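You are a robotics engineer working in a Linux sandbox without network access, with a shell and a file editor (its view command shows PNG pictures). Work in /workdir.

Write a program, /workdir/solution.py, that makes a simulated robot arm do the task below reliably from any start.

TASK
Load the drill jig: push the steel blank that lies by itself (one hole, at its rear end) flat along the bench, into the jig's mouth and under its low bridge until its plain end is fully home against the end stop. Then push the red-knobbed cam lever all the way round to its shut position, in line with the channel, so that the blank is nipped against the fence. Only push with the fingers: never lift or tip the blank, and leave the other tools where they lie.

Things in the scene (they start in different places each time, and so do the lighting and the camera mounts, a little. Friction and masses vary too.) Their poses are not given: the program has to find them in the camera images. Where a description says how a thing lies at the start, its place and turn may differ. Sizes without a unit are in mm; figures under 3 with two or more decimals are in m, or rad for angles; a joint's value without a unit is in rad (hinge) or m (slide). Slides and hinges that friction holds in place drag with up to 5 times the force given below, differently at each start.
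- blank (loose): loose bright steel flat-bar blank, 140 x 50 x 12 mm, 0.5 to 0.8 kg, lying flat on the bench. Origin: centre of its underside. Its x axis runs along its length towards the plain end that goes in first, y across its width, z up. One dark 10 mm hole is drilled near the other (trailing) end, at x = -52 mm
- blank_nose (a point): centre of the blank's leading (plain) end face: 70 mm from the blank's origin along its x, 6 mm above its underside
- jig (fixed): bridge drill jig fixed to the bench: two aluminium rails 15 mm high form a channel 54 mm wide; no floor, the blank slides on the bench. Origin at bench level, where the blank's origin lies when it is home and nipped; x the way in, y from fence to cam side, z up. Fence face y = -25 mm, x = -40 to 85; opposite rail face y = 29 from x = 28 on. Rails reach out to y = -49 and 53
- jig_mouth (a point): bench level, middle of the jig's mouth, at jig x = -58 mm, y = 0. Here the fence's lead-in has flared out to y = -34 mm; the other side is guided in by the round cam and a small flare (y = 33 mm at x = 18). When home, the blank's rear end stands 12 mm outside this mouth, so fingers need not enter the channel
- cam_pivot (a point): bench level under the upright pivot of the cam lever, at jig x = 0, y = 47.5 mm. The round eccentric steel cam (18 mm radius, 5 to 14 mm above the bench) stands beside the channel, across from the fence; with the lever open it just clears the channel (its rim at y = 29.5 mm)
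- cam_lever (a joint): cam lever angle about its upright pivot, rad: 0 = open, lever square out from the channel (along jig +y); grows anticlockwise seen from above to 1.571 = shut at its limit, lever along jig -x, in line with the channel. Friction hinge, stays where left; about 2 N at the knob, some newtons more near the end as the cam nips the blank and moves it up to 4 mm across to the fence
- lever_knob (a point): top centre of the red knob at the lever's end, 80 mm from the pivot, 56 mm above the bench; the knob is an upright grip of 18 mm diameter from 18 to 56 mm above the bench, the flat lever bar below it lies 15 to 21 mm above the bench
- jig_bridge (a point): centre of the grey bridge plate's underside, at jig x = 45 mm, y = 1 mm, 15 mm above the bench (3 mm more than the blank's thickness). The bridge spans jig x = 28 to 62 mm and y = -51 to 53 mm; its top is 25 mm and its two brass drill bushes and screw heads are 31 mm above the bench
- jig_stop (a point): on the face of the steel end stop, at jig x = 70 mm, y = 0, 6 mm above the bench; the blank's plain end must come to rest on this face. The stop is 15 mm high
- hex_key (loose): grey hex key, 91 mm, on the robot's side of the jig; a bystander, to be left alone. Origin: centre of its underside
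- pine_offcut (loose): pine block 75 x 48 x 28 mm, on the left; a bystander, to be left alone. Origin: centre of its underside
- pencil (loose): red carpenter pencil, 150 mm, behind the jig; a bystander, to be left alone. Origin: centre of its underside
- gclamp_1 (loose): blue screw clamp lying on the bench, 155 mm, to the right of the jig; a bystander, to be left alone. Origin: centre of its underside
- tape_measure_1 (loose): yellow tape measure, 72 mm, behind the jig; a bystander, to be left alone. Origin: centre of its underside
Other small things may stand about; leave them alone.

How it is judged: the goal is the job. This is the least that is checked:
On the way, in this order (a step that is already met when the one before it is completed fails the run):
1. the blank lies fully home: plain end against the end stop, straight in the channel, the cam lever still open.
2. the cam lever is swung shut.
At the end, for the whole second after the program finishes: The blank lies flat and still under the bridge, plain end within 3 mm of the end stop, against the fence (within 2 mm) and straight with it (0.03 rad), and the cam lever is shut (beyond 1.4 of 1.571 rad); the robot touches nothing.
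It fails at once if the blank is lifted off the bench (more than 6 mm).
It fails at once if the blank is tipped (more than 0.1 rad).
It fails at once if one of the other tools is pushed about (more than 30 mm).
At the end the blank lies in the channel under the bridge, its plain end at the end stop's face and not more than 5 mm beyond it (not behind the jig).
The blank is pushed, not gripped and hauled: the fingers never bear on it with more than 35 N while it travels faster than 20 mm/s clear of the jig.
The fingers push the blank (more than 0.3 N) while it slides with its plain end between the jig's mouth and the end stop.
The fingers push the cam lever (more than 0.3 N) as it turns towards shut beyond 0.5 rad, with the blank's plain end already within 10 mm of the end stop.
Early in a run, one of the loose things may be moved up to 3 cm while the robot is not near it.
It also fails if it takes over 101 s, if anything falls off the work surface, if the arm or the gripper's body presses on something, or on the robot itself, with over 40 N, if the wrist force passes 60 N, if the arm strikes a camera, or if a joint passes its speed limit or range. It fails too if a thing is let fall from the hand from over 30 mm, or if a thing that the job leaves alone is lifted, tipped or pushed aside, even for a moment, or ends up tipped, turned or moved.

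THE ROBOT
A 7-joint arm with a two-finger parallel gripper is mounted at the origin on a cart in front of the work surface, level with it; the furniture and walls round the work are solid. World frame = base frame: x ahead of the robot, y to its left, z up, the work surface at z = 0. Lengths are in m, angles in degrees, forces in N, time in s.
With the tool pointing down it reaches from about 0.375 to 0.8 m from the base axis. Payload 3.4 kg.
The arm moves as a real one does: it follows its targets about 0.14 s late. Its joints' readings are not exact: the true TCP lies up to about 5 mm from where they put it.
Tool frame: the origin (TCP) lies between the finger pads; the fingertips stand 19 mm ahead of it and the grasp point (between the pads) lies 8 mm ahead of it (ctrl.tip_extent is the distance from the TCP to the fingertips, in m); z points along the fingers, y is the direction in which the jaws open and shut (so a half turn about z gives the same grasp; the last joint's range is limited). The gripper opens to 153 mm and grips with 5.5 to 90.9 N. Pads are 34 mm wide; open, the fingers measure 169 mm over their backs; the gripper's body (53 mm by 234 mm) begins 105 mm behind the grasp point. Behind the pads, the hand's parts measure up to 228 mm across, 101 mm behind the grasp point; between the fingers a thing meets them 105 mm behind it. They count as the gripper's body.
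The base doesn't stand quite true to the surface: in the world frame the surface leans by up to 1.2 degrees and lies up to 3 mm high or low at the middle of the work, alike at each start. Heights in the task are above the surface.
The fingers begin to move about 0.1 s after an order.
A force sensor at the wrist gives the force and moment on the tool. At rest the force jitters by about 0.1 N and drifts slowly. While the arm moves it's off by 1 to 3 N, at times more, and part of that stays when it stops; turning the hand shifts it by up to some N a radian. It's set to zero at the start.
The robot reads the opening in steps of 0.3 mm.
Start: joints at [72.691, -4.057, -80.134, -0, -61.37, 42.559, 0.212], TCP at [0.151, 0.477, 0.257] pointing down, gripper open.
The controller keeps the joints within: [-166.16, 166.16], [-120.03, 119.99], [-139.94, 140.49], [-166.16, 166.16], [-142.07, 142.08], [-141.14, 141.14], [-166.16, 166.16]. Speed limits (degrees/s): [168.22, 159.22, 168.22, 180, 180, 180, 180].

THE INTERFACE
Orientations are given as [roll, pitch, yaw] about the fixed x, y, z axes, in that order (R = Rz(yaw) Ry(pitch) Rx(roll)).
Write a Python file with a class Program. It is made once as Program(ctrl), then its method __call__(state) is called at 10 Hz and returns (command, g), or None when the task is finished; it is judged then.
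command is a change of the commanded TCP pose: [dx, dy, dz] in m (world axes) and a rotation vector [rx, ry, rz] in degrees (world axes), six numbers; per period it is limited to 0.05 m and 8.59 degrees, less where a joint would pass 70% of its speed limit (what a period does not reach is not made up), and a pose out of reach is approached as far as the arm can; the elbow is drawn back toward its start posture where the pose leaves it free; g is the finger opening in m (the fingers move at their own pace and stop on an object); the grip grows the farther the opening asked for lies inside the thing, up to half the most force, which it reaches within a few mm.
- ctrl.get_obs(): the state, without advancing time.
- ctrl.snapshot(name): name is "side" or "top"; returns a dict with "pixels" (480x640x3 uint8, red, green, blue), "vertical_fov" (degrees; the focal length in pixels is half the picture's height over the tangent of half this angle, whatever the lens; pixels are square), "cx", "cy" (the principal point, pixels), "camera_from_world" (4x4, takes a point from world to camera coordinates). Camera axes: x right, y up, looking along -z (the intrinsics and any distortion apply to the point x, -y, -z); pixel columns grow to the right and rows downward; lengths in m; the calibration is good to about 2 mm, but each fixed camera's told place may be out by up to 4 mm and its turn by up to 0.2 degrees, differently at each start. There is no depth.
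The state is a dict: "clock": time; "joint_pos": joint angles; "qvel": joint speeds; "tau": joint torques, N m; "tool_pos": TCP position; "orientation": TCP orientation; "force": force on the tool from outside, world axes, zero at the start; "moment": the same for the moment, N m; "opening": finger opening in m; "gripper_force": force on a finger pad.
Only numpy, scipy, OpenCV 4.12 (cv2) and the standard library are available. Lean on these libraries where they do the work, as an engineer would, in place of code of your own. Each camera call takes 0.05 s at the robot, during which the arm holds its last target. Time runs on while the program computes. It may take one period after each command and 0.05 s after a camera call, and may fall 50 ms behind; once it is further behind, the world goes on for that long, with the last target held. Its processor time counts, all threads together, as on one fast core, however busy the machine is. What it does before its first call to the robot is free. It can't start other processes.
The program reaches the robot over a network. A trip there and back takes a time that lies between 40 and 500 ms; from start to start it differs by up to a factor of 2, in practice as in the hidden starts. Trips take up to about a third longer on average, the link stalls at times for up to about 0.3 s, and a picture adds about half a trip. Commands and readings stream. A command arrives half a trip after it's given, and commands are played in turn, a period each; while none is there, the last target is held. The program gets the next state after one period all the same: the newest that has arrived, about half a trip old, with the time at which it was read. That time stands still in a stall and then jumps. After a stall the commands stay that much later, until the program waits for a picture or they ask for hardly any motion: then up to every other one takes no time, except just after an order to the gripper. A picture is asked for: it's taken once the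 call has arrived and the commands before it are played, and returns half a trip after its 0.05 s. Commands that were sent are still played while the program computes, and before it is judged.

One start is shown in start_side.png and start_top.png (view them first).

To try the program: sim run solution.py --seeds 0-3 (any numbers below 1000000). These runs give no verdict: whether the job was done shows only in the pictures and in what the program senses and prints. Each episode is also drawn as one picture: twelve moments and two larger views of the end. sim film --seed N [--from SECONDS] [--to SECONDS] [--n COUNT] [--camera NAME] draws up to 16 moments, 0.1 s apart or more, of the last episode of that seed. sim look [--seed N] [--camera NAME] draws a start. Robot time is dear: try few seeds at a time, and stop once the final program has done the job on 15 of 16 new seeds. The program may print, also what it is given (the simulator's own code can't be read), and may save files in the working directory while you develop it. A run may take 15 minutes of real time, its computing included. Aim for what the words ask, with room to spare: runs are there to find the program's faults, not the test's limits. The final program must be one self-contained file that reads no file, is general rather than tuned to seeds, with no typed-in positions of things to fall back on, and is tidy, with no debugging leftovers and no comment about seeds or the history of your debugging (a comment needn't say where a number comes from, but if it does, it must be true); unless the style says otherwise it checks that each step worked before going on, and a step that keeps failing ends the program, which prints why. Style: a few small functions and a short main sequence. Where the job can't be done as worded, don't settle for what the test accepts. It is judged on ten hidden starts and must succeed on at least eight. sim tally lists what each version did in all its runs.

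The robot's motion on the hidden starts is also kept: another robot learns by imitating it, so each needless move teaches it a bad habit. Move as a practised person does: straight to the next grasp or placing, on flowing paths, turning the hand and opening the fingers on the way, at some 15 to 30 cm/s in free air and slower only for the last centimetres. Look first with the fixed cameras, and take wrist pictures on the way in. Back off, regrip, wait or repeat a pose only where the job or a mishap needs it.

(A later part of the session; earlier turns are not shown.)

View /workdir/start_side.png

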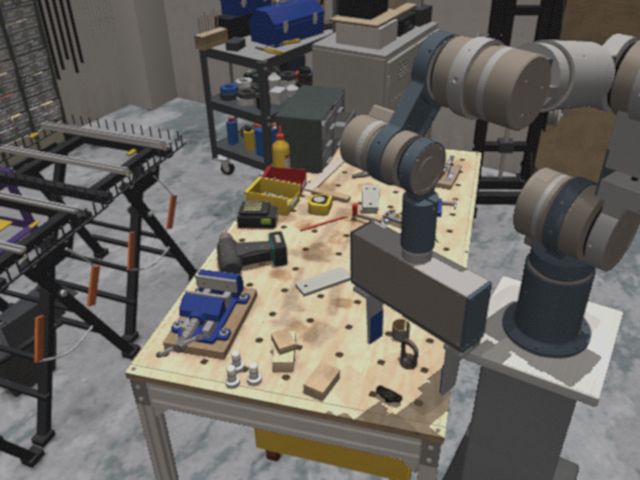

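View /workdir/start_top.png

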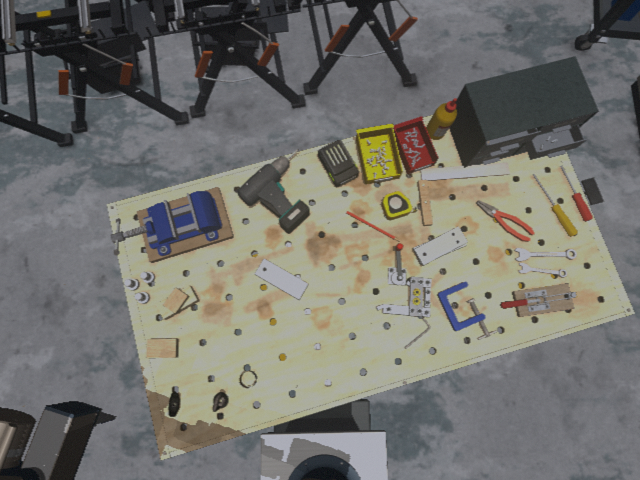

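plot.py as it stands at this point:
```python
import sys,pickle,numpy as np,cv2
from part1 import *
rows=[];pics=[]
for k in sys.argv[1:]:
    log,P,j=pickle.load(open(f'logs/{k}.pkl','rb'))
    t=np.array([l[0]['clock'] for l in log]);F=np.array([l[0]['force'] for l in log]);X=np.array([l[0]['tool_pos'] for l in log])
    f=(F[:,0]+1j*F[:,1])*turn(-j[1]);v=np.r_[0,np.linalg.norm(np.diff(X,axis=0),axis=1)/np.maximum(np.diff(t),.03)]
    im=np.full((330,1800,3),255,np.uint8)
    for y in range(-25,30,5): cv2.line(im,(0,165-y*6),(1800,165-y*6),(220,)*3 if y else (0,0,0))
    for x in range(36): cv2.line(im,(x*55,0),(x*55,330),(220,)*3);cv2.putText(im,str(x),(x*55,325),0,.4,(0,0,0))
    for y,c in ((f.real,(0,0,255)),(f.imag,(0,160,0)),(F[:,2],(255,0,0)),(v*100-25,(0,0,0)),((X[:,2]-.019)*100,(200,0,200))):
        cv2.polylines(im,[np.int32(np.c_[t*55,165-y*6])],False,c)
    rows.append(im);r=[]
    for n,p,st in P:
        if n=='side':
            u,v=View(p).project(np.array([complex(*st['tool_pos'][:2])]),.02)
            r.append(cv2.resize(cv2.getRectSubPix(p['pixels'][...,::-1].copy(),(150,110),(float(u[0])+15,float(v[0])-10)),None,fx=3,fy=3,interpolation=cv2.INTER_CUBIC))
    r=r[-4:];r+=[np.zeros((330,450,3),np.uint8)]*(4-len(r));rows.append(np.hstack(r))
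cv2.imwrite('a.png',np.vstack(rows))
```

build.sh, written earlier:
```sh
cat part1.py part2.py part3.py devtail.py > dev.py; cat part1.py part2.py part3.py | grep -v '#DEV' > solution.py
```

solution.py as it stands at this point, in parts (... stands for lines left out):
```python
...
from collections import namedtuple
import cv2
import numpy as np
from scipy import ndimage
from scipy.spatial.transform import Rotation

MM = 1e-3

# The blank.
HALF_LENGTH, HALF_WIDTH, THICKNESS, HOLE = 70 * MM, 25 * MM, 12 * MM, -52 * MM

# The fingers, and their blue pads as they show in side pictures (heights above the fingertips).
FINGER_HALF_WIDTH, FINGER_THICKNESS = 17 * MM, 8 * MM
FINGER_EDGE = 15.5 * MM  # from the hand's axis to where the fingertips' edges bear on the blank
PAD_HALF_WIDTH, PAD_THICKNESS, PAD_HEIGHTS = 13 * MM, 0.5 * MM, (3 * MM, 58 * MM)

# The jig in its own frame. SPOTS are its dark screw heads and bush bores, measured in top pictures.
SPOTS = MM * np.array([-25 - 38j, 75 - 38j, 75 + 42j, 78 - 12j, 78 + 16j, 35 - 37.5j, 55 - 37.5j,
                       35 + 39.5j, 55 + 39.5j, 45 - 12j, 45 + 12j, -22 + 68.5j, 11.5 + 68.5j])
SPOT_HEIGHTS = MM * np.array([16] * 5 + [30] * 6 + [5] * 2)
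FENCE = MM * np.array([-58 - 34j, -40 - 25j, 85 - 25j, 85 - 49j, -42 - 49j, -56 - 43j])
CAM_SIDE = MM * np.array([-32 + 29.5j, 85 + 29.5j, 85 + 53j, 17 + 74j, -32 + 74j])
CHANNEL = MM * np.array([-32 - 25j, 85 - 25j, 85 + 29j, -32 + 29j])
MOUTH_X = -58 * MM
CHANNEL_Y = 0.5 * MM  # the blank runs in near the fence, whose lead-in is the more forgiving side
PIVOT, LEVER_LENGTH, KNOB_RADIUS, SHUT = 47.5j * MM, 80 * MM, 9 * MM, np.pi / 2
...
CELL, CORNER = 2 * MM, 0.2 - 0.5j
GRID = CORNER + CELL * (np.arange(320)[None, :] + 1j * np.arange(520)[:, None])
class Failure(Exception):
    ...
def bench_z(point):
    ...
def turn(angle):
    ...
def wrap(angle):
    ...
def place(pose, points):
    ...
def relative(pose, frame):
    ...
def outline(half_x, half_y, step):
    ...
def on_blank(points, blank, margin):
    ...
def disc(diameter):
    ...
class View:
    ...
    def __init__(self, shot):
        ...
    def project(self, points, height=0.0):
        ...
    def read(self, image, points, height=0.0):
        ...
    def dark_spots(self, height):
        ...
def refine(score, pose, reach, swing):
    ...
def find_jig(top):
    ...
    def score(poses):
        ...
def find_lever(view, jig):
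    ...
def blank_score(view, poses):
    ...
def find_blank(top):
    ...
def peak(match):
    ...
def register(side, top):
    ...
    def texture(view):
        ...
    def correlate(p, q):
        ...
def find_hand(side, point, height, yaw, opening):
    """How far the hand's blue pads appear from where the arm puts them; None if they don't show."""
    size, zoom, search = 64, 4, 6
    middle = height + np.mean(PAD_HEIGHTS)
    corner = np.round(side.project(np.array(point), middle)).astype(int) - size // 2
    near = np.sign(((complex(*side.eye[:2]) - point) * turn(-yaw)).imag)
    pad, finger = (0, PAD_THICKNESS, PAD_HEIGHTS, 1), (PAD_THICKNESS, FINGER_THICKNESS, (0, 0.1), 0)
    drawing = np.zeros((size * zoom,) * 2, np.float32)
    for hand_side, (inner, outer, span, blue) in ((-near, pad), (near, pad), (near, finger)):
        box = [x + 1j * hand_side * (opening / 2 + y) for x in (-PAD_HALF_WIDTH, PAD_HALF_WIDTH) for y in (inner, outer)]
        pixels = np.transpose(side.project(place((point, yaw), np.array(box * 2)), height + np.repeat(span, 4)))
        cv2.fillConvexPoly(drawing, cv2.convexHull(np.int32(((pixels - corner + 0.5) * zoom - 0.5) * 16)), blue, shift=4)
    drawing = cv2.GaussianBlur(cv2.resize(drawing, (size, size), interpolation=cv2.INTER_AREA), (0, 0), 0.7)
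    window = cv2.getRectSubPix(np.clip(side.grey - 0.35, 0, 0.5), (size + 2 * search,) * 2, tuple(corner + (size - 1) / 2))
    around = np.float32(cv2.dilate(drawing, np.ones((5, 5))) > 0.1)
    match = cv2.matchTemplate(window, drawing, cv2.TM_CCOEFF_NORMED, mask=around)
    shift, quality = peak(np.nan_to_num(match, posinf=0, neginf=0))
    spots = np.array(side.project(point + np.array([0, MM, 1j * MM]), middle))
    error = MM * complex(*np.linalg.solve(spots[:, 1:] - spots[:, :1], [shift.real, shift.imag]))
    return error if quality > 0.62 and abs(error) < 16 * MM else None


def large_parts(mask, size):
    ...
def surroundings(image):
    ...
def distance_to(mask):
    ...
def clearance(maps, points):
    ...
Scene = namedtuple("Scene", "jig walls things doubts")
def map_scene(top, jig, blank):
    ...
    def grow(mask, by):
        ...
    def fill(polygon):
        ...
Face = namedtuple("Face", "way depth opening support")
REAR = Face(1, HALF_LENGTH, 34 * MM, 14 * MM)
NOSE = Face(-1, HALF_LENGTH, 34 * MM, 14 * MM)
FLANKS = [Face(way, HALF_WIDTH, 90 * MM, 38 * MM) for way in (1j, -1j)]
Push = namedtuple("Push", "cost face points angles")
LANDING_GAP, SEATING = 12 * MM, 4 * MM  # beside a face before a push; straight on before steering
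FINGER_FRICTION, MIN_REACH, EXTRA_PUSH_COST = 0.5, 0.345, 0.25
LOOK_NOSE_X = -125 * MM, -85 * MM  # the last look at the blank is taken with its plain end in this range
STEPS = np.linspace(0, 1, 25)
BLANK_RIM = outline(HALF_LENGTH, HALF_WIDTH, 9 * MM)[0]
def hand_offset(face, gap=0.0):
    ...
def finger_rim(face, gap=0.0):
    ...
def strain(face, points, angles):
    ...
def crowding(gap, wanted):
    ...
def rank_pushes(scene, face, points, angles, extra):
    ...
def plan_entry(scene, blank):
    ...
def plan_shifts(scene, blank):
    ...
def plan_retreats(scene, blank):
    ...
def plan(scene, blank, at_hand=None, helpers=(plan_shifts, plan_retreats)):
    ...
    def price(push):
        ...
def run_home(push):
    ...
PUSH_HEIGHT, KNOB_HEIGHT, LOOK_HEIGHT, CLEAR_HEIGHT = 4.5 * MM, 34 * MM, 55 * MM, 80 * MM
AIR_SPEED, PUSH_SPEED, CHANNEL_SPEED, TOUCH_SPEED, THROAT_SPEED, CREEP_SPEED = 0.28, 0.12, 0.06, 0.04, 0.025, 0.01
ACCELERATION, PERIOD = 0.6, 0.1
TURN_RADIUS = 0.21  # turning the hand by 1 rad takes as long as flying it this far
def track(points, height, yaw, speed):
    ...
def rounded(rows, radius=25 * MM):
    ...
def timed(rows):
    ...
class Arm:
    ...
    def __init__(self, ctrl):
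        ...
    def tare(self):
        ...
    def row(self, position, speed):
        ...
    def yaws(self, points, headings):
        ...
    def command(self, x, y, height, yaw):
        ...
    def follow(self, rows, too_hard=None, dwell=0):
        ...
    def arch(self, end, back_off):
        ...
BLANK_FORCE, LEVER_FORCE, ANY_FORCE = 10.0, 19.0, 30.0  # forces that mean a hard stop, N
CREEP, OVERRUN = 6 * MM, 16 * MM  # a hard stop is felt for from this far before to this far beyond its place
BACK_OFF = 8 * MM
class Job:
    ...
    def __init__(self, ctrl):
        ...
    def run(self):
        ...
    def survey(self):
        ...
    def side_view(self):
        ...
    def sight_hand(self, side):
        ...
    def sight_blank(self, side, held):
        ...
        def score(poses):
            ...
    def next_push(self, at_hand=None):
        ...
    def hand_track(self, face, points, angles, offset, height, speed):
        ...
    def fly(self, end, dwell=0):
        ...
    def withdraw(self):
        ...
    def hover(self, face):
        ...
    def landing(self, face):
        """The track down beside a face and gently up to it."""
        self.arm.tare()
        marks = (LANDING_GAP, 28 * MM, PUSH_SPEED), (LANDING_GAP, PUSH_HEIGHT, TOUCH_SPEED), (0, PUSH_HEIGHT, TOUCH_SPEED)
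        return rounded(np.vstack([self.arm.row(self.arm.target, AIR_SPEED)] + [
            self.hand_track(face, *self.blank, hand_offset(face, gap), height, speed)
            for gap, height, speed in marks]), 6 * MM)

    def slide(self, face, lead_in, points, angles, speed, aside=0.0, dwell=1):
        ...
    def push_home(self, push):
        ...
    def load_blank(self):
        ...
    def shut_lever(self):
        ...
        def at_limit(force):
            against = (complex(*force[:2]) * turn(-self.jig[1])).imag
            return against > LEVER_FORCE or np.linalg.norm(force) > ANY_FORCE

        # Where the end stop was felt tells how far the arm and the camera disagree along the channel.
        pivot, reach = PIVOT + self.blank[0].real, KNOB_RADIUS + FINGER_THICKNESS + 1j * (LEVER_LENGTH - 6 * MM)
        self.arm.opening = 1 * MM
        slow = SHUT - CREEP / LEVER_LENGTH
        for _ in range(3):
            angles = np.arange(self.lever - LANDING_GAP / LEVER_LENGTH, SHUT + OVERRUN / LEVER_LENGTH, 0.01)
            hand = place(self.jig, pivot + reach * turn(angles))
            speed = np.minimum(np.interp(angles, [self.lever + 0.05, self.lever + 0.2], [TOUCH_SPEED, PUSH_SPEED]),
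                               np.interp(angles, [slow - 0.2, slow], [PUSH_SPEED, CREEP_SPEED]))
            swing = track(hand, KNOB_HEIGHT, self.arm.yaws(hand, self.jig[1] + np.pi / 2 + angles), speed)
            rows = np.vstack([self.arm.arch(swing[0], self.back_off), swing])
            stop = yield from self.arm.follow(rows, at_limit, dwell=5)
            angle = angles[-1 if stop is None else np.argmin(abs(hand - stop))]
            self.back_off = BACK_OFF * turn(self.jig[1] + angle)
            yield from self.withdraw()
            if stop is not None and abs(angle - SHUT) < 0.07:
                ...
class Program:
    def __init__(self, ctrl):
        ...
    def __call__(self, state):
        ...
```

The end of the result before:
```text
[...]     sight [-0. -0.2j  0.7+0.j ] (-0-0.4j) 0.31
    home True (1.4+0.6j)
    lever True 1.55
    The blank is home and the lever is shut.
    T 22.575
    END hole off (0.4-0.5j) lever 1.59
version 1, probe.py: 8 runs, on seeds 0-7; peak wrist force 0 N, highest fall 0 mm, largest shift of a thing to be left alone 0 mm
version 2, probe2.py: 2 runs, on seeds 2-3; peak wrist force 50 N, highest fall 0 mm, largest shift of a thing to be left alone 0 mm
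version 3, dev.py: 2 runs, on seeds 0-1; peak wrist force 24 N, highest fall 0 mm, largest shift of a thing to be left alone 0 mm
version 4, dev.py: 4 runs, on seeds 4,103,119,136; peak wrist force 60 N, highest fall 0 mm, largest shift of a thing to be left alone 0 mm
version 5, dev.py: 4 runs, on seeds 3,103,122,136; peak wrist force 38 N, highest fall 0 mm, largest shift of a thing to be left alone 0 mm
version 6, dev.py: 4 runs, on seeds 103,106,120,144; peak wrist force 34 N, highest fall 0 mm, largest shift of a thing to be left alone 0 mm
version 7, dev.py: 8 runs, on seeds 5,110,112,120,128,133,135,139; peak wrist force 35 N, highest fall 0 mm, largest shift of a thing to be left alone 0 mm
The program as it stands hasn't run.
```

```bash
cd /workdir; python3 plot.py 18107590 18107607 18034556
```

View /workdir/a.png

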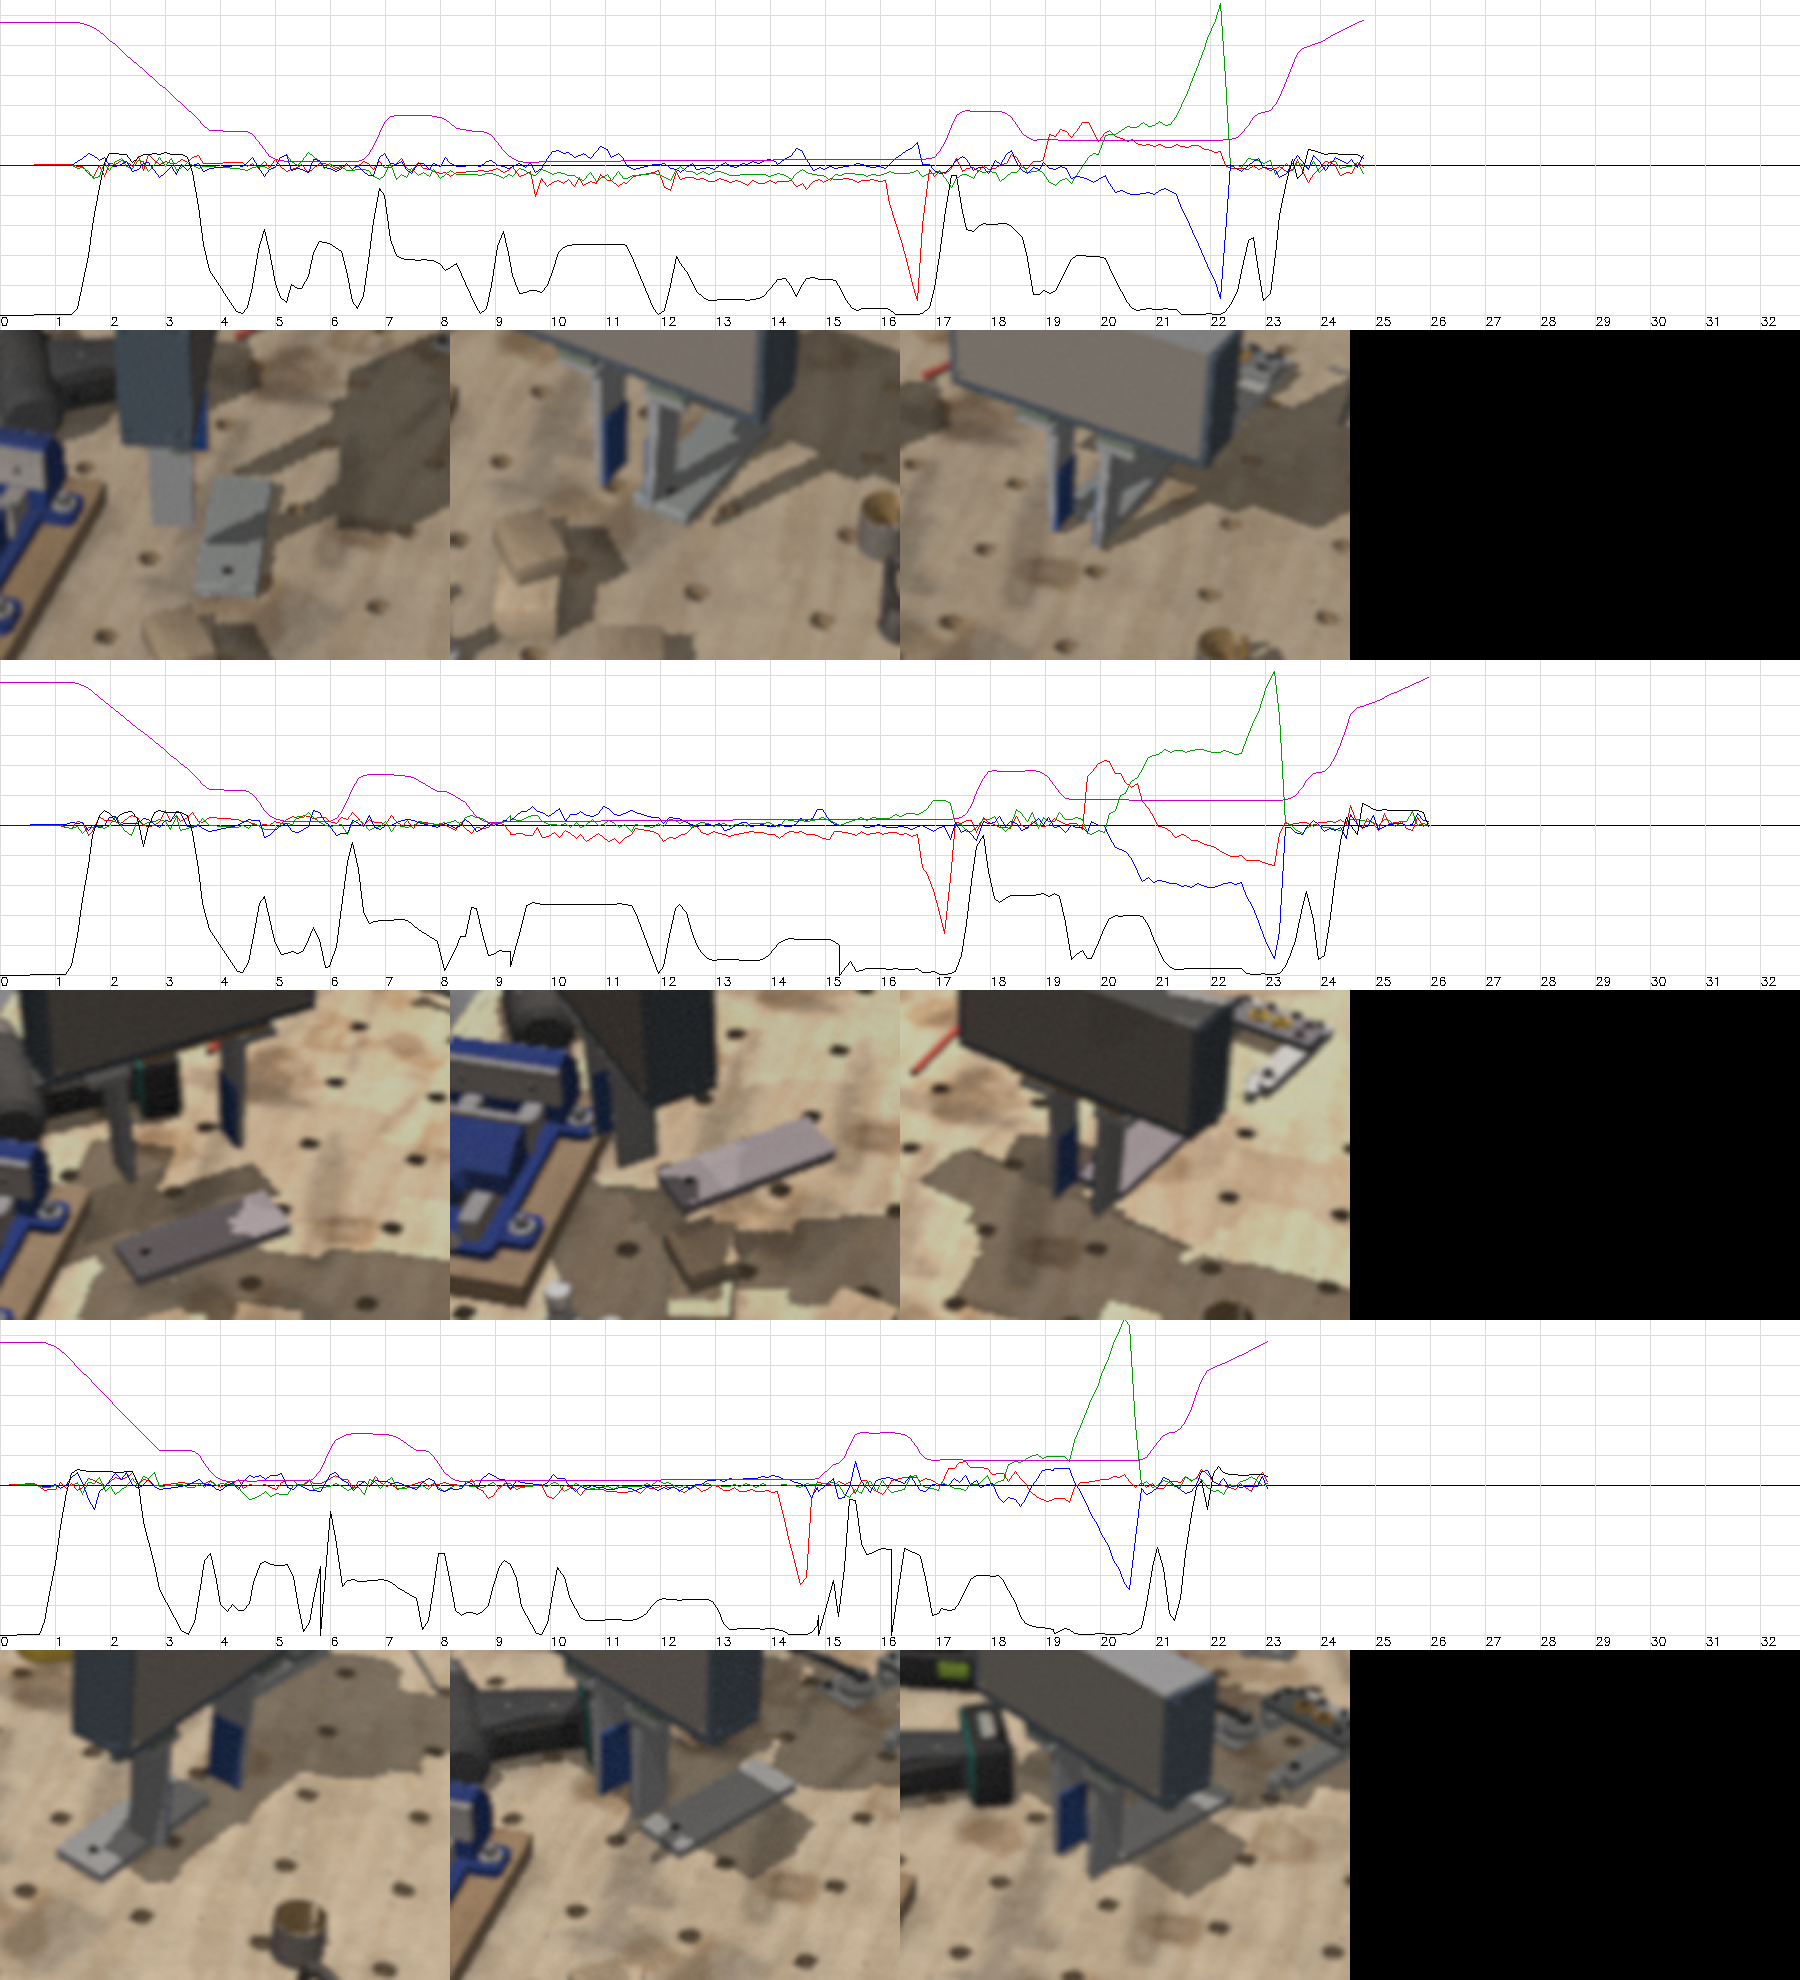

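```bash
cd /workdir; python3 - <<'E'
s=open('part1.py').read()
a=s.index("    pad, finger = (0, PAD");b=s.index("    drawing = cv2.GaussianBlur")
s=s[:a]+'''    far_pad, near_pad, near_finger = (side * (opening / 2 + np.array(span)) for side, span in (
        (-near, [0, PAD_THICKNESS]), (near, [0, PAD_THICKNESS]), (near, [PAD_THICKNESS, FINGER_THICKNESS])))
    drawing = np.zeros((size * zoom,) * 2, np.float32)
    for half_x, ys, heights, blue in ((PAD_HALF_WIDTH, far_pad, PAD_HEIGHTS, 1),
                                      (PAD_HALF_WIDTH, near_pad, PAD_HEIGHTS, 1),
                                      (PAD_HALF_WIDTH, near_finger, (0, BODY_HEIGHTS[0]), 0),
                                      (BODY_HALF_X, (-BODY_HALF_Y, BODY_HALF_Y), BODY_HEIGHTS, 0)):
        box = place((point, yaw), np.array([x + 1j * y for x in (-half_x, half_x) for y in ys] * 2))
        pixels = (np.transpose(side.project(box, height + np.repeat(heights, 4))) - corner + 0.5) * zoom - 0.5
        cv2.fillConvexPoly(drawing, cv2.convexHull(np.int32(pixels * 16)), blue, shift=4)
    if drawing.sum() < 15 * zoom ** 2:
        return None
'''.replace("(side * (opening / 2 + np.array(span)) for side, span","(sign * (opening / 2 + np.array(span)) for sign, span")+s[b:]
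s=s.replace("\n\n# The jig in its own","\nBODY_HALF_X, BODY_HALF_Y, BODY_HEIGHTS = 26.5 * MM, 117 * MM, (116 * MM, 200 * MM)\n\n# The jig in its own")
s=s.replace("# The fingers, and their blue pads as they show in side pictures (heights above the fingertips).","# The hand, with the blue pads as they show in side pictures. Heights are above the fingertips.")
s=s.replace("quality > 0.62 and","quality > 0.7 and")
open('part1.py','w').write(s)
s=open('part3.py').read()
a=s.index("        marks = (LANDING");b=s.index("        return rounded(np.vstack([self.arm.row")
s=s[:a]+'''        wide = LANDING_GAP + (0 if self.arm.error else 7 * MM)
        marks = (wide, 28 * MM, PUSH_SPEED), (wide, PUSH_HEIGHT, TOUCH_SPEED), (0, PUSH_HEIGHT, TOUCH_SPEED)
'''+s[b:]
s=s.replace("abs(angle - SHUT) < 0.07","angle > SHUT - 0.07")
s=s.replace('"""The track down beside a face and gently up to it."""','"""The track down beside a face, wider while the hand\'s place is unsure, and gently up to it."""')
open('part3.py','w').write(s)
E
sh build.sh; cat > t9.py <<'E'
exec(open('dev.py').read())
import glob
for f in sorted(glob.glob('logs/*.pkl'))[-14:]:
    log,P,j=pickle.load(open(f,'rb'));v=View(P[0][1])
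    n,p,st=P[1];i=[a for a,l in enumerate(log) if l[0] is st][0];pos,yaw=log[i-1][1:]
    s=View(p);register(s,v);print(f,round(log[i+1][0]['opening'],3),end=' ');find_hand(s,complex(*pos[:2]),.055,yaw,round(log[i+1][0]['opening'],3))
E
python3 t9.py; cat solution.py
```

```text
logs/17535454.pkl 0.09 hand (0.2-14.8j) 0.98
logs/17536840.pkl 0.028 hand (-0.8-17.3j) 0.91
logs/17802285.pkl 0.028 hand (-0.7+8.1j) 0.84
logs/17803268.pkl 0.028 hand (-5.7-3.4j) 0.98
logs/17804100.pkl 0.028 hand (-1.6-6.7j) 0.95
logs/17804941.pkl 0.028 hand (-3.7-3j) 0.96
logs/18032987.pkl 0.034 hand (-1.6-6.7j) 0.95
logs/18033684.pkl 0.09 hand (-6.2-4.4j) 0.98
logs/18034556.pkl 0.09 hand (-2.6-0.2j) 0.98
logs/18034621.pkl 0.09 hand (-4.8-2.5j) 0.97
logs/18107590.pkl 0.09 hand (-7.3-3.7j) 0.87
logs/18107593.pkl 0.034 hand (2.2-3.2j) 0.96
logs/18107607.pkl 0.09 hand (-4.2-5.6j) 0.95
logs/18107773.pkl 0.034 hand (1-4.4j) 0.97
"""Load the drill jig: push the blank home, then push the cam lever shut.

Points on the bench are complex numbers x + iy (m); a pose is (point, angle in rad).
"""
from collections import namedtuple

import cv2
import numpy as np
from scipy import ndimage
from scipy.spatial.transform import Rotation

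MM = 1e-3

# The blank.
HALF_LENGTH, HALF_WIDTH, THICKNESS, HOLE = 70 * MM, 25 * MM, 12 * MM, -52 * MM

# The hand, with the blue pads as they show in side pictures. Heights are above the fingertips.
FINGER_HALF_WIDTH, FINGER_THICKNESS = 17 * MM, 8 * MM
FINGER_EDGE = 15.5 * MM  # from the hand's axis to where the fingertips' edges bear on the blank
PAD_HALF_WIDTH, PAD_THICKNESS, PAD_HEIGHTS = 13 * MM, 0.5 * MM, (3 * MM, 58 * MM)
BODY_HALF_X, BODY_HALF_Y, BODY_HEIGHTS = 26.5 * MM, 117 * MM, (116 * MM, 200 * MM)

# The jig in its own frame. SPOTS are its dark screw heads and bush bores, measured in top pictures.
SPOTS = MM * np.array([-25 - 38j, 75 - 38j, 75 + 42j, 78 - 12j, 78 + 16j, 35 - 37.5j, 55 - 37.5j,
                       35 + 39.5j, 55 + 39.5j, 45 - 12j, 45 + 12j, -22 + 68.5j, 11.5 + 68.5j])
SPOT_HEIGHTS = MM * np.array([16] * 5 + [30] * 6 + [5] * 2)
FENCE = MM * np.array([-58 - 34j, -40 - 25j, 85 - 25j, 85 - 49j, -42 - 49j, -56 - 43j])
CAM_SIDE = MM * np.array([-32 + 29.5j, 85 + 29.5j, 85 + 53j, 17 + 74j, -32 + 74j])
CHANNEL = MM * np.array([-32 - 25j, 85 - 25j, 85 + 29j, -32 + 29j])
MOUTH_X = -58 * MM
CHANNEL_Y = 0.5 * MM  # the blank runs in near the fence, whose lead-in is the more forgiving side
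PIVOT, LEVER_LENGTH, KNOB_RADIUS, SHUT = 47.5j * MM, 80 * MM, 9 * MM, np.pi / 2

# Map of the bench within the arm's reach.
CELL, CORNER = 2 * MM, 0.2 - 0.5j
GRID = CORNER + CELL * (np.arange(320)[None, :] + 1j * np.arange(520)[:, None])


class Failure(Exception):
    """The job cannot go on; the message says why."""


def bench_z(point):
    """World height of the leaning bench, calibrated by touching it with the fingertips."""
    return 0.0013 + 0.0042 * np.real(point) - 0.0136 * np.imag(point)


def turn(angle):
    return np.exp(1j * angle)


def wrap(angle):
    return np.angle(turn(angle))


def place(pose, points):
    """Points given in a pose's frame, in the frame that the pose is given in."""
    return np.asarray(pose[0])[..., None] + turn(np.asarray(pose[1]))[..., None] * points


def relative(pose, frame):
    return (pose[0] - frame[0]) * turn(-frame[1]), wrap(pose[1] - frame[1])


def outline(half_x, half_y, step):
    """Points round a rectangle, corners included, and their outward normals."""
    points, normals = [], []
    for normal, out, along in ((1, half_x, half_y), (-1, half_x, half_y),
                               (1j, half_y, half_x), (-1j, half_y, half_x)):
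        run = np.linspace(-along, along, int(np.ceil(2 * along / step)) + 1)
        points += list(normal * (out + 1j * run))
        normals += [normal] * len(run)
    return np.array(points), np.array(normals, complex)


def on_blank(points, blank, margin):
    local = (points - blank[0]) * turn(-blank[1])
    return (abs(local.real) < HALF_LENGTH + margin) & (abs(local.imag) < HALF_WIDTH + margin)


def disc(diameter):
    return cv2.getStructuringElement(cv2.MORPH_ELLIPSE, (int(diameter / CELL) | 1,) * 2)


# ---------------------------------------------------------------- seeing

class View:
    """One picture, as feature images that can be read at points on or above the bench."""

    def __init__(self, shot):
        self.shot, self.shift = shot, 0j
        self.eye = np.linalg.inv(shot["camera_from_world"])[:3, 3]
        red, green, blue = cv2.split(shot["pixels"].astype(np.float32) + 3)
        self.light = np.log(red + green + blue)
        self.spots = (cv2.GaussianBlur(self.light, (0, 0), 2.2)
                      - cv2.GaussianBlur(self.light, (0, 0), 0.9))
        self.red = np.log(red / green)
        # Blue against yellow hardly changes in shadow: 0 on wood, about 0.3 on grey metal.
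        self.grey = np.log(2 * blue / (red + green))
        self.grey -= np.percentile(self.read(self.grey, GRID[::5, ::5]), 35)
        self.metal = np.clip(self.grey / 0.25, 0, 1)

    def project(self, points, height=0.0):
        t = self.shot["camera_from_world"]
        focal = len(self.light) / 2 / np.tan(np.radians(self.shot["vertical_fov"]) / 2)
        x, y, z = points.real + self.shift.real, points.imag + self.shift.imag, bench_z(points) + height
        right, up, back = (row[0] * x + row[1] * y + row[2] * z + row[3] for row in t[:3])
        return self.shot["cx"] - focal * right / back, self.shot["cy"] + focal * up / back

    def read(self, image, points, height=0.0):
        u, v = (np.float32(a).reshape(-1, points.shape[-1]) for a in self.project(points, height))
        return cv2.remap(image, u, v, cv2.INTER_LINEAR, borderMode=cv2.BORDER_REPLICATE).reshape(points.shape)

    def dark_spots(self, height):
        """Where small dark spots on metal lie, if they are at this height."""
        spots = self.read(self.spots, GRID, height)
        on_metal = cv2.blur(self.read(self.metal, GRID, height), (7, 7)) > 0.5
        return GRID[(spots == cv2.dilate(spots, disc(10 * MM))) & (spots > 0.1) & on_metal]


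def refine(score, pose, reach, swing):
    """The best pose near a guess, by ever finer grid searches, and its score."""
    while True:
        steps = np.linspace(-1, 1, 2 * max(2, int(reach / (4 * MM))) + 1)
        dx, dy, da = (a.ravel() for a in np.meshgrid(steps, steps, np.linspace(-1, 1, 5)))
        poses = pose[0] + reach * (dx + 1j * dy), pose[1] + swing * da
        scores = score(poses)
        best = np.argmax(scores)
        pose = poses[0][best], poses[1][best]
        if reach < 0.5 * MM:
            return pose, scores[best]
        reach, swing = min(reach / 2, 6 * MM), min(swing / 2, 0.08)


def find_jig(top):
    """Match the jig's pattern of dark spots, starting from every pair that is suitably far apart."""
    def score(poses):
        return np.minimum(top.read(top.spots, place(poses, SPOTS), SPOT_HEIGHTS), 0.45).mean(-1)

    spots = top.dark_spots(16 * MM)
    spans = spots[None, :] - spots[:, None]
    points, angles = [], []
    for a, b in SPOTS[[[0, 1], [0, 2], [1, 2]]]:
        first, second = np.nonzero(abs(abs(spans) - abs(b - a)) < 5 * MM)
        angles += list(np.angle(spans[first, second] / (b - a)))
        points += list(spots[first] - a * turn(np.angle(spans[first, second] / (b - a))))
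    if points:
        best = np.argmax(score((points, angles)))
        pose, quality = refine(score, (points[best], angles[best]), 4 * MM, 0.05)
        if quality > 0.12:
            return pose
    raise Failure("the jig is not to be seen")


def find_lever(view, jig):
    """The lever's angle, from its red knob and grey bar."""
    angles = np.arange(-0.2, SHUT + 0.2, 0.005)
    lever = place(jig, PIVOT)[0] + 0 * angles, jig[1] + np.pi / 2 + angles
    knob = place(lever, LEVER_LENGTH + 6 * MM * turn(np.linspace(0, 2 * np.pi, 12, endpoint=False)))
    bar = place(lever, MM * (np.arange(35, 65, 5)[:, None] + [-4j, 0, 4j]).ravel())
    red = np.clip(view.read(view.red, knob, 44 * MM), 0, 1).mean(-1)
    best = np.argmax(ndimage.gaussian_filter1d(red * (0.5 + view.read(view.metal, bar, 21 * MM).mean(-1)), 6))
    if red[best] < 0.22:
        raise Failure("the lever's knob is not to be seen")
    return angles[best]


def blank_score(view, poses):
    """Share of the blank's silhouette that shows as a step from metal to wood."""
    points, normals = outline(HALF_LENGTH, HALF_WIDTH, 8 * MM)
    edge, out = place(poses, points), turn(np.asarray(poses[1]))[:, None] * normals
    far_side = (out * np.conj(complex(*view.eye[:2]) - edge)).real < 0
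    height = np.where(far_side, THICKNESS, 1.5 * MM)  # blur eats into the dark near flanks
    return (view.read(view.metal, edge - 3.5 * MM * out, height)
            - view.read(view.metal, edge + 3.5 * MM * out, height)).mean(-1)


def find_blank(top):
    """The bar of the right size that has a hole near one end and none near the other."""
    holes = top.dark_spots(THICKNESS)
    found = []
    angles = np.radians(np.arange(0, 360, 3))
    for hole in holes:
        poses = hole - HOLE * turn(angles), angles
        scores = blank_score(top, poses)
        best = np.argmax(scores)
        if np.sum(on_blank(holes, (poses[0][best], angles[best]), -7 * MM)) == 1:
            found.append((scores[best], poses[0][best], angles[best]))
    if found:
        guess = max(found, key=lambda f: f[0])[1:]
        pose, quality = refine(lambda poses: blank_score(top, poses), guess, 4 * MM, 0.05)
        if quality > 0.45:
            return pose
    raise Failure("the blank is not to be seen")


def peak(match):
    """Where a square correlation image is highest (column + i row from its middle), and how high."""
    fine = cv2.resize(match, None, fx=9, fy=9, interpolation=cv2.INTER_LANCZOS4)
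    _, height, _, where = cv2.minMaxLoc(fine)
    return (complex(*where) - (len(fine) - 1) / 2 * (1 + 1j)) / 9, height


def register(side, top):
    """Shift the side view so that the bench's stains and grain lie where the top view has them."""
    def texture(view):
        grey = view.read(view.grey, GRID[150:450, 80:260])
        wood = cv2.erode(np.uint8((grey < 0.1) & (grey > -0.45)), disc(10 * MM)).astype(np.float32)
        fine, coarse = (cv2.GaussianBlur(grey * wood, (0, 0), sigma)
                        / (cv2.GaussianBlur(wood, (0, 0), sigma) + 1e-3) for sigma in (1.2, 6))
        return np.clip(fine - coarse, -0.05, 0.05) * wood, wood

    def correlate(p, q):
        return cv2.matchTemplate(p, q[n:-n, n:-n], cv2.TM_CCORR)

    (a, wood_a), (b, wood_b), n = texture(side), texture(top), 15
    shift, quality = peak(correlate(a, b) / np.sqrt(correlate(a * a, wood_b) * correlate(wood_a, b * b)))
    if quality < 0.25:
        raise Failure("the two cameras' pictures of the bench do not match")
    side.shift += CELL * shift


def find_hand(side, point, height, yaw, opening):
    """How far the hand's blue pads appear from where the arm puts them; None if they don't show."""
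    size, zoom, search = 64, 4, 6
    middle = height + np.mean(PAD_HEIGHTS)
    corner = np.round(side.project(np.array(point), middle)).astype(int) - size // 2
    near = np.sign(((complex(*side.eye[:2]) - point) * turn(-yaw)).imag)
    far_pad, near_pad, near_finger = (sign * (opening / 2 + np.array(span)) for sign, span in (
        (-near, [0, PAD_THICKNESS]), (near, [0, PAD_THICKNESS]), (near, [PAD_THICKNESS, FINGER_THICKNESS])))
    drawing = np.zeros((size * zoom,) * 2, np.float32)
    for half_x, ys, heights, blue in ((PAD_HALF_WIDTH, far_pad, PAD_HEIGHTS, 1),
                                      (PAD_HALF_WIDTH, near_pad, PAD_HEIGHTS, 1),
                                      (PAD_HALF_WIDTH, near_finger, (0, BODY_HEIGHTS[0]), 0),
                                      (BODY_HALF_X, (-BODY_HALF_Y, BODY_HALF_Y), BODY_HEIGHTS, 0)):
        box = place((point, yaw), np.array([x + 1j * y for x in (-half_x, half_x) for y in ys] * 2))
        pixels = (np.transpose(side.project(box, height + np.repeat(heights, 4))) - corner + 0.5) * zoom - 0.5
        cv2.fillConvexPoly(drawing, cv2.convexHull(np.int32(pixels * 16)), blue, shift=4)
    if drawing.sum() < 15 * zoom ** 2:
        return None
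    drawing = cv2.GaussianBlur(cv2.resize(drawing, (size, size), interpolation=cv2.INTER_AREA), (0, 0), 0.7)
    window = cv2.getRectSubPix(np.clip(side.grey - 0.35, 0, 0.5), (size + 2 * search,) * 2, tuple(corner + (size - 1) / 2))
    around = np.float32(cv2.dilate(drawing, np.ones((5, 5))) > 0.1)
    match = cv2.matchTemplate(window, drawing, cv2.TM_CCOEFF_NORMED, mask=around)
    shift, quality = peak(np.nan_to_num(match, posinf=0, neginf=0))
    spots = np.array(side.project(point + np.array([0, MM, 1j * MM]), middle))
    error = MM * complex(*np.linalg.solve(spots[:, 1:] - spots[:, :1], [shift.real, shift.imag]))
    return error if quality > 0.7 and abs(error) < 16 * MM else None


def large_parts(mask, size):
    """The connected parts of a mask that are longer than size."""
    _, labels, stats, _ = cv2.connectedComponentsWithStats(np.uint8(mask))
    return mask & (stats[:, 2:4].max(1) * CELL > size)[labels]


def surroundings(image):
    """The median over some 30 mm around each cell."""
    low, step = image.min(), np.ptp(image) / 255
    return low + step * cv2.medianBlur(np.uint8((image - low) / step + 0.5), 15)


def distance_to(mask):
    """Distance of each cell from a mask, negative inside it."""
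    outside, inside = (cv2.distanceTransform(np.uint8(m), cv2.DIST_L2, 5) for m in (~mask, mask))
    return CELL * np.where(mask, 0.5 - inside, outside - 0.5)


def clearance(maps, points):
    """For each distance map, the least distance over each row of points."""
    cells = np.complex64((points - CORNER) * (1 / CELL)).view(np.float32).reshape(*points.shape, 2)
    return np.array([cv2.remap(m, cells, None, cv2.INTER_LINEAR).min(-1) for m in maps])


Scene = namedtuple("Scene", "jig walls things doubts")


def map_scene(top, jig, blank):
    """Distance maps to the jig's walls, to things on the bench, and to edges that may be things."""
    def grow(mask, by):
        return cv2.dilate(np.uint8(mask), disc(2 * by)) > 0

    def fill(polygon):
        corners = (place(jig, polygon) - CORNER) / CELL
        return cv2.fillPoly(np.zeros(GRID.shape, np.uint8),
                            [np.int32(np.c_[corners.real, corners.imag] * 16)], 1, shift=4) > 0

    walls = fill(FENCE) | fill(CAM_SIDE)
    grey, red, light = (top.read(image, GRID, 5 * MM) for image in (top.grey, top.red, top.light))
    grey = cv2.GaussianBlur(grey, (0, 0), 0.7)
    # Over-exposed wood looks a little grey too, so faint grey counts only where it is also dark.
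    dark = light < surroundings(light) - 0.1
    faint = grey > np.minimum(surroundings(grey), 0) + 0.06
    coloured = (grey > 0.24) | faint & dark | (grey < -0.45) | (red > 0.5)
    unknown = ~grow(fill(CHANNEL) | walls, 8 * MM) & ~on_blank(GRID, blank, 5 * MM)
    things = large_parts(coloured & unknown, 29 * MM)  # the bench's dog holes are smaller

    # A dog hole that touches a thin thing is more likely bare bench than part of the thing.
    blobs = cv2.morphologyEx(np.uint8(things | (grey > 0.13)), cv2.MORPH_OPEN, disc(14 * MM)) > 0
< truncated lines 314-441 >
...      return push.cost + EXTRA_PUSH_COST * (push.face is not at_hand)

    entry = plan_entry(scene, blank)
    best = ([entry], price(entry)) if entry else ([], np.inf)
    for depth, helper in enumerate(helpers):
        if best[1] < abs(blank[0]) + (depth + (2.5 if at_hand in (None, REAR) else 1.5)) * EXTRA_PUSH_COST:
            break
        for push in helper(scene, blank):
            rest, cost = plan(scene, (push.points[-1], push.angles[-1]), None, helpers[:depth])
            if price(push) + cost < best[1]:
                best = [push] + rest, price(push) + cost
    return best


def run_home(push):
    """An entry push carried straight on to beyond where the end stop should be."""
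    x = np.arange(push.points[-1].real + 2 * MM, OVERRUN, 2 * MM)
    return np.r_[push.points, x + 1j * CHANNEL_Y], np.r_[push.angles, 0 * x]


# ---------------------------------------------------------------- moving

PUSH_HEIGHT, KNOB_HEIGHT, LOOK_HEIGHT, CLEAR_HEIGHT = 4.5 * MM, 34 * MM, 55 * MM, 80 * MM
AIR_SPEED, PUSH_SPEED, CHANNEL_SPEED, TOUCH_SPEED, THROAT_SPEED, CREEP_SPEED = 0.28, 0.12, 0.06, 0.04, 0.025, 0.01
ACCELERATION, PERIOD = 0.6, 0.1
TURN_RADIUS = 0.21  # turning the hand by 1 rad takes as long as flying it this far


def track(points, height, yaw, speed):
    """Rows of x, y, fingertip height above the bench, hand yaw and top speed."""
    return np.column_stack(np.broadcast_arrays(np.real(points), np.imag(points), height, yaw, speed))


def rounded(rows, radius=25 * MM):
    """A track with its corners cut by curves."""
    out, s = [rows[:1]], np.linspace(0, 1, 9)[:, None]
    for before, corner, after in zip(rows, rows[1:], rows[2:]):
        a, b = (corner + (row - corner) * min(0.5, radius / (np.linalg.norm((row - corner)[:3]) + 1e-9))
                for row in (before, after))
        out.append(a * (1 - s) ** 2 + 2 * corner * s * (1 - s) + b * s ** 2)
    return np.vstack(out + [rows[-1:]])


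def timed(rows):
    """The track's poses, one per period, with smooth changes of speed."""
    steps = np.diff(rows, axis=0)
    travel = np.linalg.norm(steps[:, :3], axis=1) + 1e-9
    effort = np.maximum(travel, TURN_RADIUS * abs(steps[:, 3]))
    along = np.r_[0, np.cumsum(effort)]
    s = np.linspace(0, along[-1], int(along[-1] / (0.5 * MM)) + 3)
    stretch = (effort / travel)[np.clip(np.searchsorted(along, s) - 1, 0, None)]
    square = np.minimum(np.interp(s, along, rows[:, 4]) * stretch, AIR_SPEED) ** 2
    square[[0, -1]] = 0
    ramp = 2 * ACCELERATION * s
    square = np.minimum(np.minimum.accumulate(square - ramp) + ramp,
                        np.minimum.accumulate((square + ramp)[::-1])[::-1] - ramp)
    speed = np.sqrt(np.maximum(square, 1e-10))
    clock = np.r_[0, np.cumsum(2 * np.diff(s) / (speed[1:] + speed[:-1]))]
    s = np.interp(np.linspace(0, clock[-1], int(clock[-1] / PERIOD) + 2)[1:], clock, s)
    return np.column_stack([np.interp(s, along, column) for column in rows.T[:4]])


class Arm:
    """Moves the downward-pointing hand along tracks; its moves are generators of commands."""

    def __init__(self, ctrl):
        self.tip, self.state = ctrl.tip_extent, ctrl.get_obs()
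        self.target, self.opening = self.state["tool_pos"].copy(), self.state["opening"]
        self.rotation = Rotation.from_euler("xyz", self.state["orientation"], degrees=True)
        self.yaw = np.radians(self.state["orientation"][2])
        self.error = 0j  # where the camera sees the hand, less where the joints put it
        self.tare()

    def tare(self):
        self.zero = self.state["force"].copy()

    def row(self, position, speed):
        point = complex(*position[:2]) + self.error
        return track(point, position[2] - self.tip - bench_z(point), self.yaw, speed)

    def yaws(self, points, headings):
        """The headings, give or take half turns: within the last joint's range, with least turning."""
        options = headings + np.pi * np.arange(-4, 5)[:, None]
        fits = (abs(options + np.pi - np.angle(points)) < np.radians(158)).all(1)
        return options[np.argmin(abs(options[:, 0] - self.yaw) + 100 * ~fits)]

    def command(self, x, y, height, yaw):
        target = np.array([x - self.error.real, y - self.error.imag, bench_z(complex(x, y)) + height + self.tip])
        rotation = Rotation.from_euler("xyz", [np.pi, 0, yaw])
        change = np.r_[target - self.target, (rotation * self.rotation.inv()).as_rotvec(degrees=True)]
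        self.target, self.rotation, self.yaw = target, rotation, yaw
        return change, self.opening

    def follow(self, rows, too_hard=None, dwell=0):
        """Run along a track. If the force gets too hard, ease off at once and return where."""
        poses = timed(np.vstack([self.row(self.target, rows[0, 4]), rows]))
        for pose in list(poses) + [poses[-1]] * dwell:
            yield self.command(*pose)
            if too_hard and too_hard(self.state["force"] - self.zero):
                x, y, height, yaw, _ = self.row(self.state["tool_pos"], 0)[0]
                yield self.command(x, y, height, yaw)
                return complex(x, y)
        return None

    def arch(self, end, back_off):
        """The track that draws back from whatever was pushed and goes over everything to a place."""
        rows = [self.row(self.target, AIR_SPEED)[0]]
        if back_off:
            rows.append(rows[0] + [back_off.real, back_off.imag, 2 * MM, 0, 0])
        rows += [np.r_[low[:2], max(low[2], CLEAR_HEIGHT), low[3], AIR_SPEED] for low in (rows[-1], end)]
        return rounded(np.array(rows + [end]), 40 * MM)


# ---------------------------------------------------------------- the job

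BLANK_FORCE, LEVER_FORCE, ANY_FORCE = 10.0, 19.0, 30.0  # forces that mean a hard stop, N
CREEP, OVERRUN = 6 * MM, 16 * MM  # a hard stop is felt for from this far before to this far beyond its place
BACK_OFF = 8 * MM


class Job:
    """What is known of the scene, and the steps of the job. self.blank is in the jig's frame."""

    def __init__(self, ctrl):
        self.ctrl, self.arm = ctrl, Arm(ctrl)
        self.park = self.arm.row(self.arm.target, AIR_SPEED)[0]
        self.back_off = 0j

    def run(self):
        try:
            self.survey()
            yield from self.load_blank()
            yield from self.shut_lever()
            print("The blank is home and the lever is shut.")
        except Failure as failure:
            print("Stopped:", failure)
            if self.back_off:
                yield from self.withdraw()

    def survey(self):
        self.top = View(self.ctrl.snapshot("top"))
        self.jig, blank = find_jig(self.top), find_blank(self.top)
        self.lever = find_lever(self.top, self.jig)
        self.scene, self.blank = map_scene(self.top, self.jig, blank), relative(blank, self.jig)

    def side_view(self):
        side = View(self.ctrl.snapshot("side"))
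        register(side, self.top)
        return side

    def sight_hand(self, side):
        x, y, height, yaw, _ = self.arm.row(self.arm.target, 0)[0]
        self.arm.error += find_hand(side, complex(x, y), height, yaw, self.arm.opening) or 0

    def sight_blank(self, side, held):
        """The blank's pose near where it is thought to be, or None. The arm hides it from above.

        Fingers that are pushing it hide its rear end, but then only its place sideways is in doubt.
        """
        def score(poses):
            return blank_score(side, poses) - 20 * held * abs(relative(poses, guess)[0].real)

        guess = place(self.jig, self.blank[0])[0], self.jig[1] + self.blank[1]
        pose, quality = refine(score, guess, (20 if held else 36) * MM, 0.15)
        if abs(pose[1] - guess[1]) < 0.06:  # the angle was known better than this view can tell
            pose, quality = refine(score, (pose[0], guess[1]), 4 * MM, 0)
        return relative(pose, self.jig) if quality > (0.12 if held else 0.22) else None

    def next_push(self, at_hand=None):
        pushes, _ = plan(self.scene, self.blank, at_hand)
        if not pushes:
            raise Failure("something lies in the blank's way into the jig, and it must be left where it lies")
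        return pushes[0]

    def hand_track(self, face, points, angles, offset, height, speed):
        """The hand's track that goes with a path of the blank."""
        hand = place(self.jig, np.atleast_1d(points + offset * turn(angles)))
        yaws = self.arm.yaws(hand, self.jig[1] + np.angle(face.way) + np.atleast_1d(angles))
        return track(hand, height, yaws, speed)

    def fly(self, end, dwell=0):
        yield from self.arm.follow(self.arm.arch(end, self.back_off), dwell=dwell)
        self.back_off = 0j

    def withdraw(self):
        point = complex(*self.arm.target[:2]) + self.arm.error + self.back_off
        yield from self.fly(track(point, CLEAR_HEIGHT, self.arm.yaw, AIR_SPEED)[0])

    def hover(self, face):
        """Fly to above a face and look again at the blank, and the first time at the hand as well."""
        self.arm.opening = face.opening
        above = self.hand_track(face, *self.blank, hand_offset(face, LANDING_GAP), LOOK_HEIGHT, AIR_SPEED)[0]
        yield from self.fly(above, dwell=0 if self.arm.error else 2)
        side = self.side_view()
        if not self.arm.error:
            self.sight_hand(side)
        self.blank = self.sight_blank(side, held=False)

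    def landing(self, face):
        """The track down beside a face, wider while the hand's place is unsure, and gently up to it."""
        self.arm.tare()
        wide = LANDING_GAP + (0 if self.arm.error else 7 * MM)
        marks = (wide, 28 * MM, PUSH_SPEED), (wide, PUSH_HEIGHT, TOUCH_SPEED), (0, PUSH_HEIGHT, TOUCH_SPEED)
        return rounded(np.vstack([self.arm.row(self.arm.target, AIR_SPEED)] + [
            self.hand_track(face, *self.blank, hand_offset(face, gap), height, speed)
            for gap, height, speed in marks]), 6 * MM)

    def slide(self, face, lead_in, points, angles, speed, aside=0.0, dwell=1):
        """Push the blank along a path and note where it has got to; True if it met a hard stop."""
        if lead_in:
            speed = np.minimum(speed, np.interp(abs(points - points[0]), [6 * MM, 14 * MM], [TOUCH_SPEED, PUSH_SPEED]))
        rows = self.hand_track(face, points, angles, hand_offset(face) + aside, PUSH_HEIGHT, speed)
        stop = yield from self.arm.follow(np.vstack([*lead_in, rows]),
                                          lambda force: np.linalg.norm(force) > BLANK_FORCE, dwell)
        self.blank = points[-1], angles[-1]
        if stop is not None:
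            hand = rows[:, 0] + 1j * rows[:, 1]
            i = np.argmin(abs(hand - stop))
            self.blank = points[i] + (stop - hand[i]) * turn(-self.jig[1]), angles[i]
        self.back_off = -BACK_OFF * face.way * turn(self.jig[1] + self.blank[1])
        return stop is not None

    def push_home(self, push):
        """Steer the blank to the mouth, check it there, and push on until the end stop is felt."""
        points, angles = run_home(push)
        lead_in, aside = [self.landing(REAR)], 0.0
        nose_x = points.real + HALF_LENGTH * np.cos(angles)
        check = np.argmax(nose_x > np.clip(push.points[-1].real + HALF_LENGTH, *LOOK_NOSE_X))
        if check > 1 and (nose_x[check] - nose_x[0] > 60 * MM or np.ptp(angles) > 0.15):
            if (yield from self.slide(REAR, lead_in, points[:check], angles[:check], PUSH_SPEED, dwell=2)):
                return False
            seen = self.sight_blank(self.side_view(), held=True)
            if seen is None:
                return False
            drift, twist = relative(seen, self.blank)
            if abs(drift.imag) > 8 * MM or abs(twist) > 0.06:
                self.blank = seen
                return False
            aside = -1j * drift.imag * np.interp(nose_x[check:], [nose_x[check - 1], -40 * MM], [0, 1])
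            points, angles, lead_in = points[check:], angles[check:], []
        speed = np.interp(points.real, *zip(
            (-140 * MM, PUSH_SPEED), (-112 * MM, THROAT_SPEED), (-88 * MM, THROAT_SPEED), (-75 * MM, CHANNEL_SPEED),
            (-CREEP - 6 * MM, CHANNEL_SPEED), (-CREEP, CREEP_SPEED)))
        stopped = yield from self.slide(REAR, lead_in, points, angles, speed, aside, dwell=5)
        return stopped and self.blank[0].real > -2 * CREEP

    def load_blank(self):
        face = self.next_push().face
        for _ in range(7):
            yield from self.hover(face)
            if self.blank is None:
                yield from self.fly(self.park)
                self.survey()
            else:
                push = self.next_push(face)
                if push.face is not face:
                    face = push.face
                    continue
                if face is not REAR:
                    yield from self.slide(face, [self.landing(face)], push.points, push.angles, PUSH_SPEED)
                elif (yield from self.push_home(push)):
                    return
            face = self.next_push().face
        raise Failure("the blank would not go home")

    def shut_lever(self):
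        """Swing the knob round with the back of the closed fingers until its limit is felt."""
        def at_limit(force):
            against = (complex(*force[:2]) * turn(-self.jig[1])).imag
            return against > LEVER_FORCE or np.linalg.norm(force) > ANY_FORCE

        # Where the end stop was felt tells how far the arm and the camera disagree along the channel.
        pivot, reach = PIVOT + self.blank[0].real, KNOB_RADIUS + FINGER_THICKNESS + 1j * (LEVER_LENGTH - 6 * MM)
        self.arm.opening = 1 * MM
        slow = SHUT - CREEP / LEVER_LENGTH
        for _ in range(3):
            angles = np.arange(self.lever - LANDING_GAP / LEVER_LENGTH, SHUT + OVERRUN / LEVER_LENGTH, 0.01)
            hand = place(self.jig, pivot + reach * turn(angles))
            speed = np.minimum(np.interp(angles, [self.lever + 0.05, self.lever + 0.2], [TOUCH_SPEED, PUSH_SPEED]),
                               np.interp(angles, [slow - 0.2, slow], [PUSH_SPEED, CREEP_SPEED]))
            swing = track(hand, KNOB_HEIGHT, self.arm.yaws(hand, self.jig[1] + np.pi / 2 + angles), speed)
            rows = np.vstack([self.arm.arch(swing[0], self.back_off), swing])
            stop = yield from self.arm.follow(rows, at_limit, dwell=5)
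            angle = angles[-1 if stop is None else np.argmin(abs(hand - stop))]
            self.back_off = BACK_OFF * turn(self.jig[1] + angle)
            yield from self.withdraw()
            if stop is not None and angle > SHUT - 0.07:
                return
            self.lever = find_lever(self.side_view(), self.jig)
            if self.lever > SHUT - 0.05:
                return
        raise Failure("the lever would not shut")


class Program:
    def __init__(self, ctrl):
        self.job = Job(ctrl)
        self.commands = self.job.run()

    def __call__(self, state):
        self.job.arm.state = state
        return next(self.commands, None)
```

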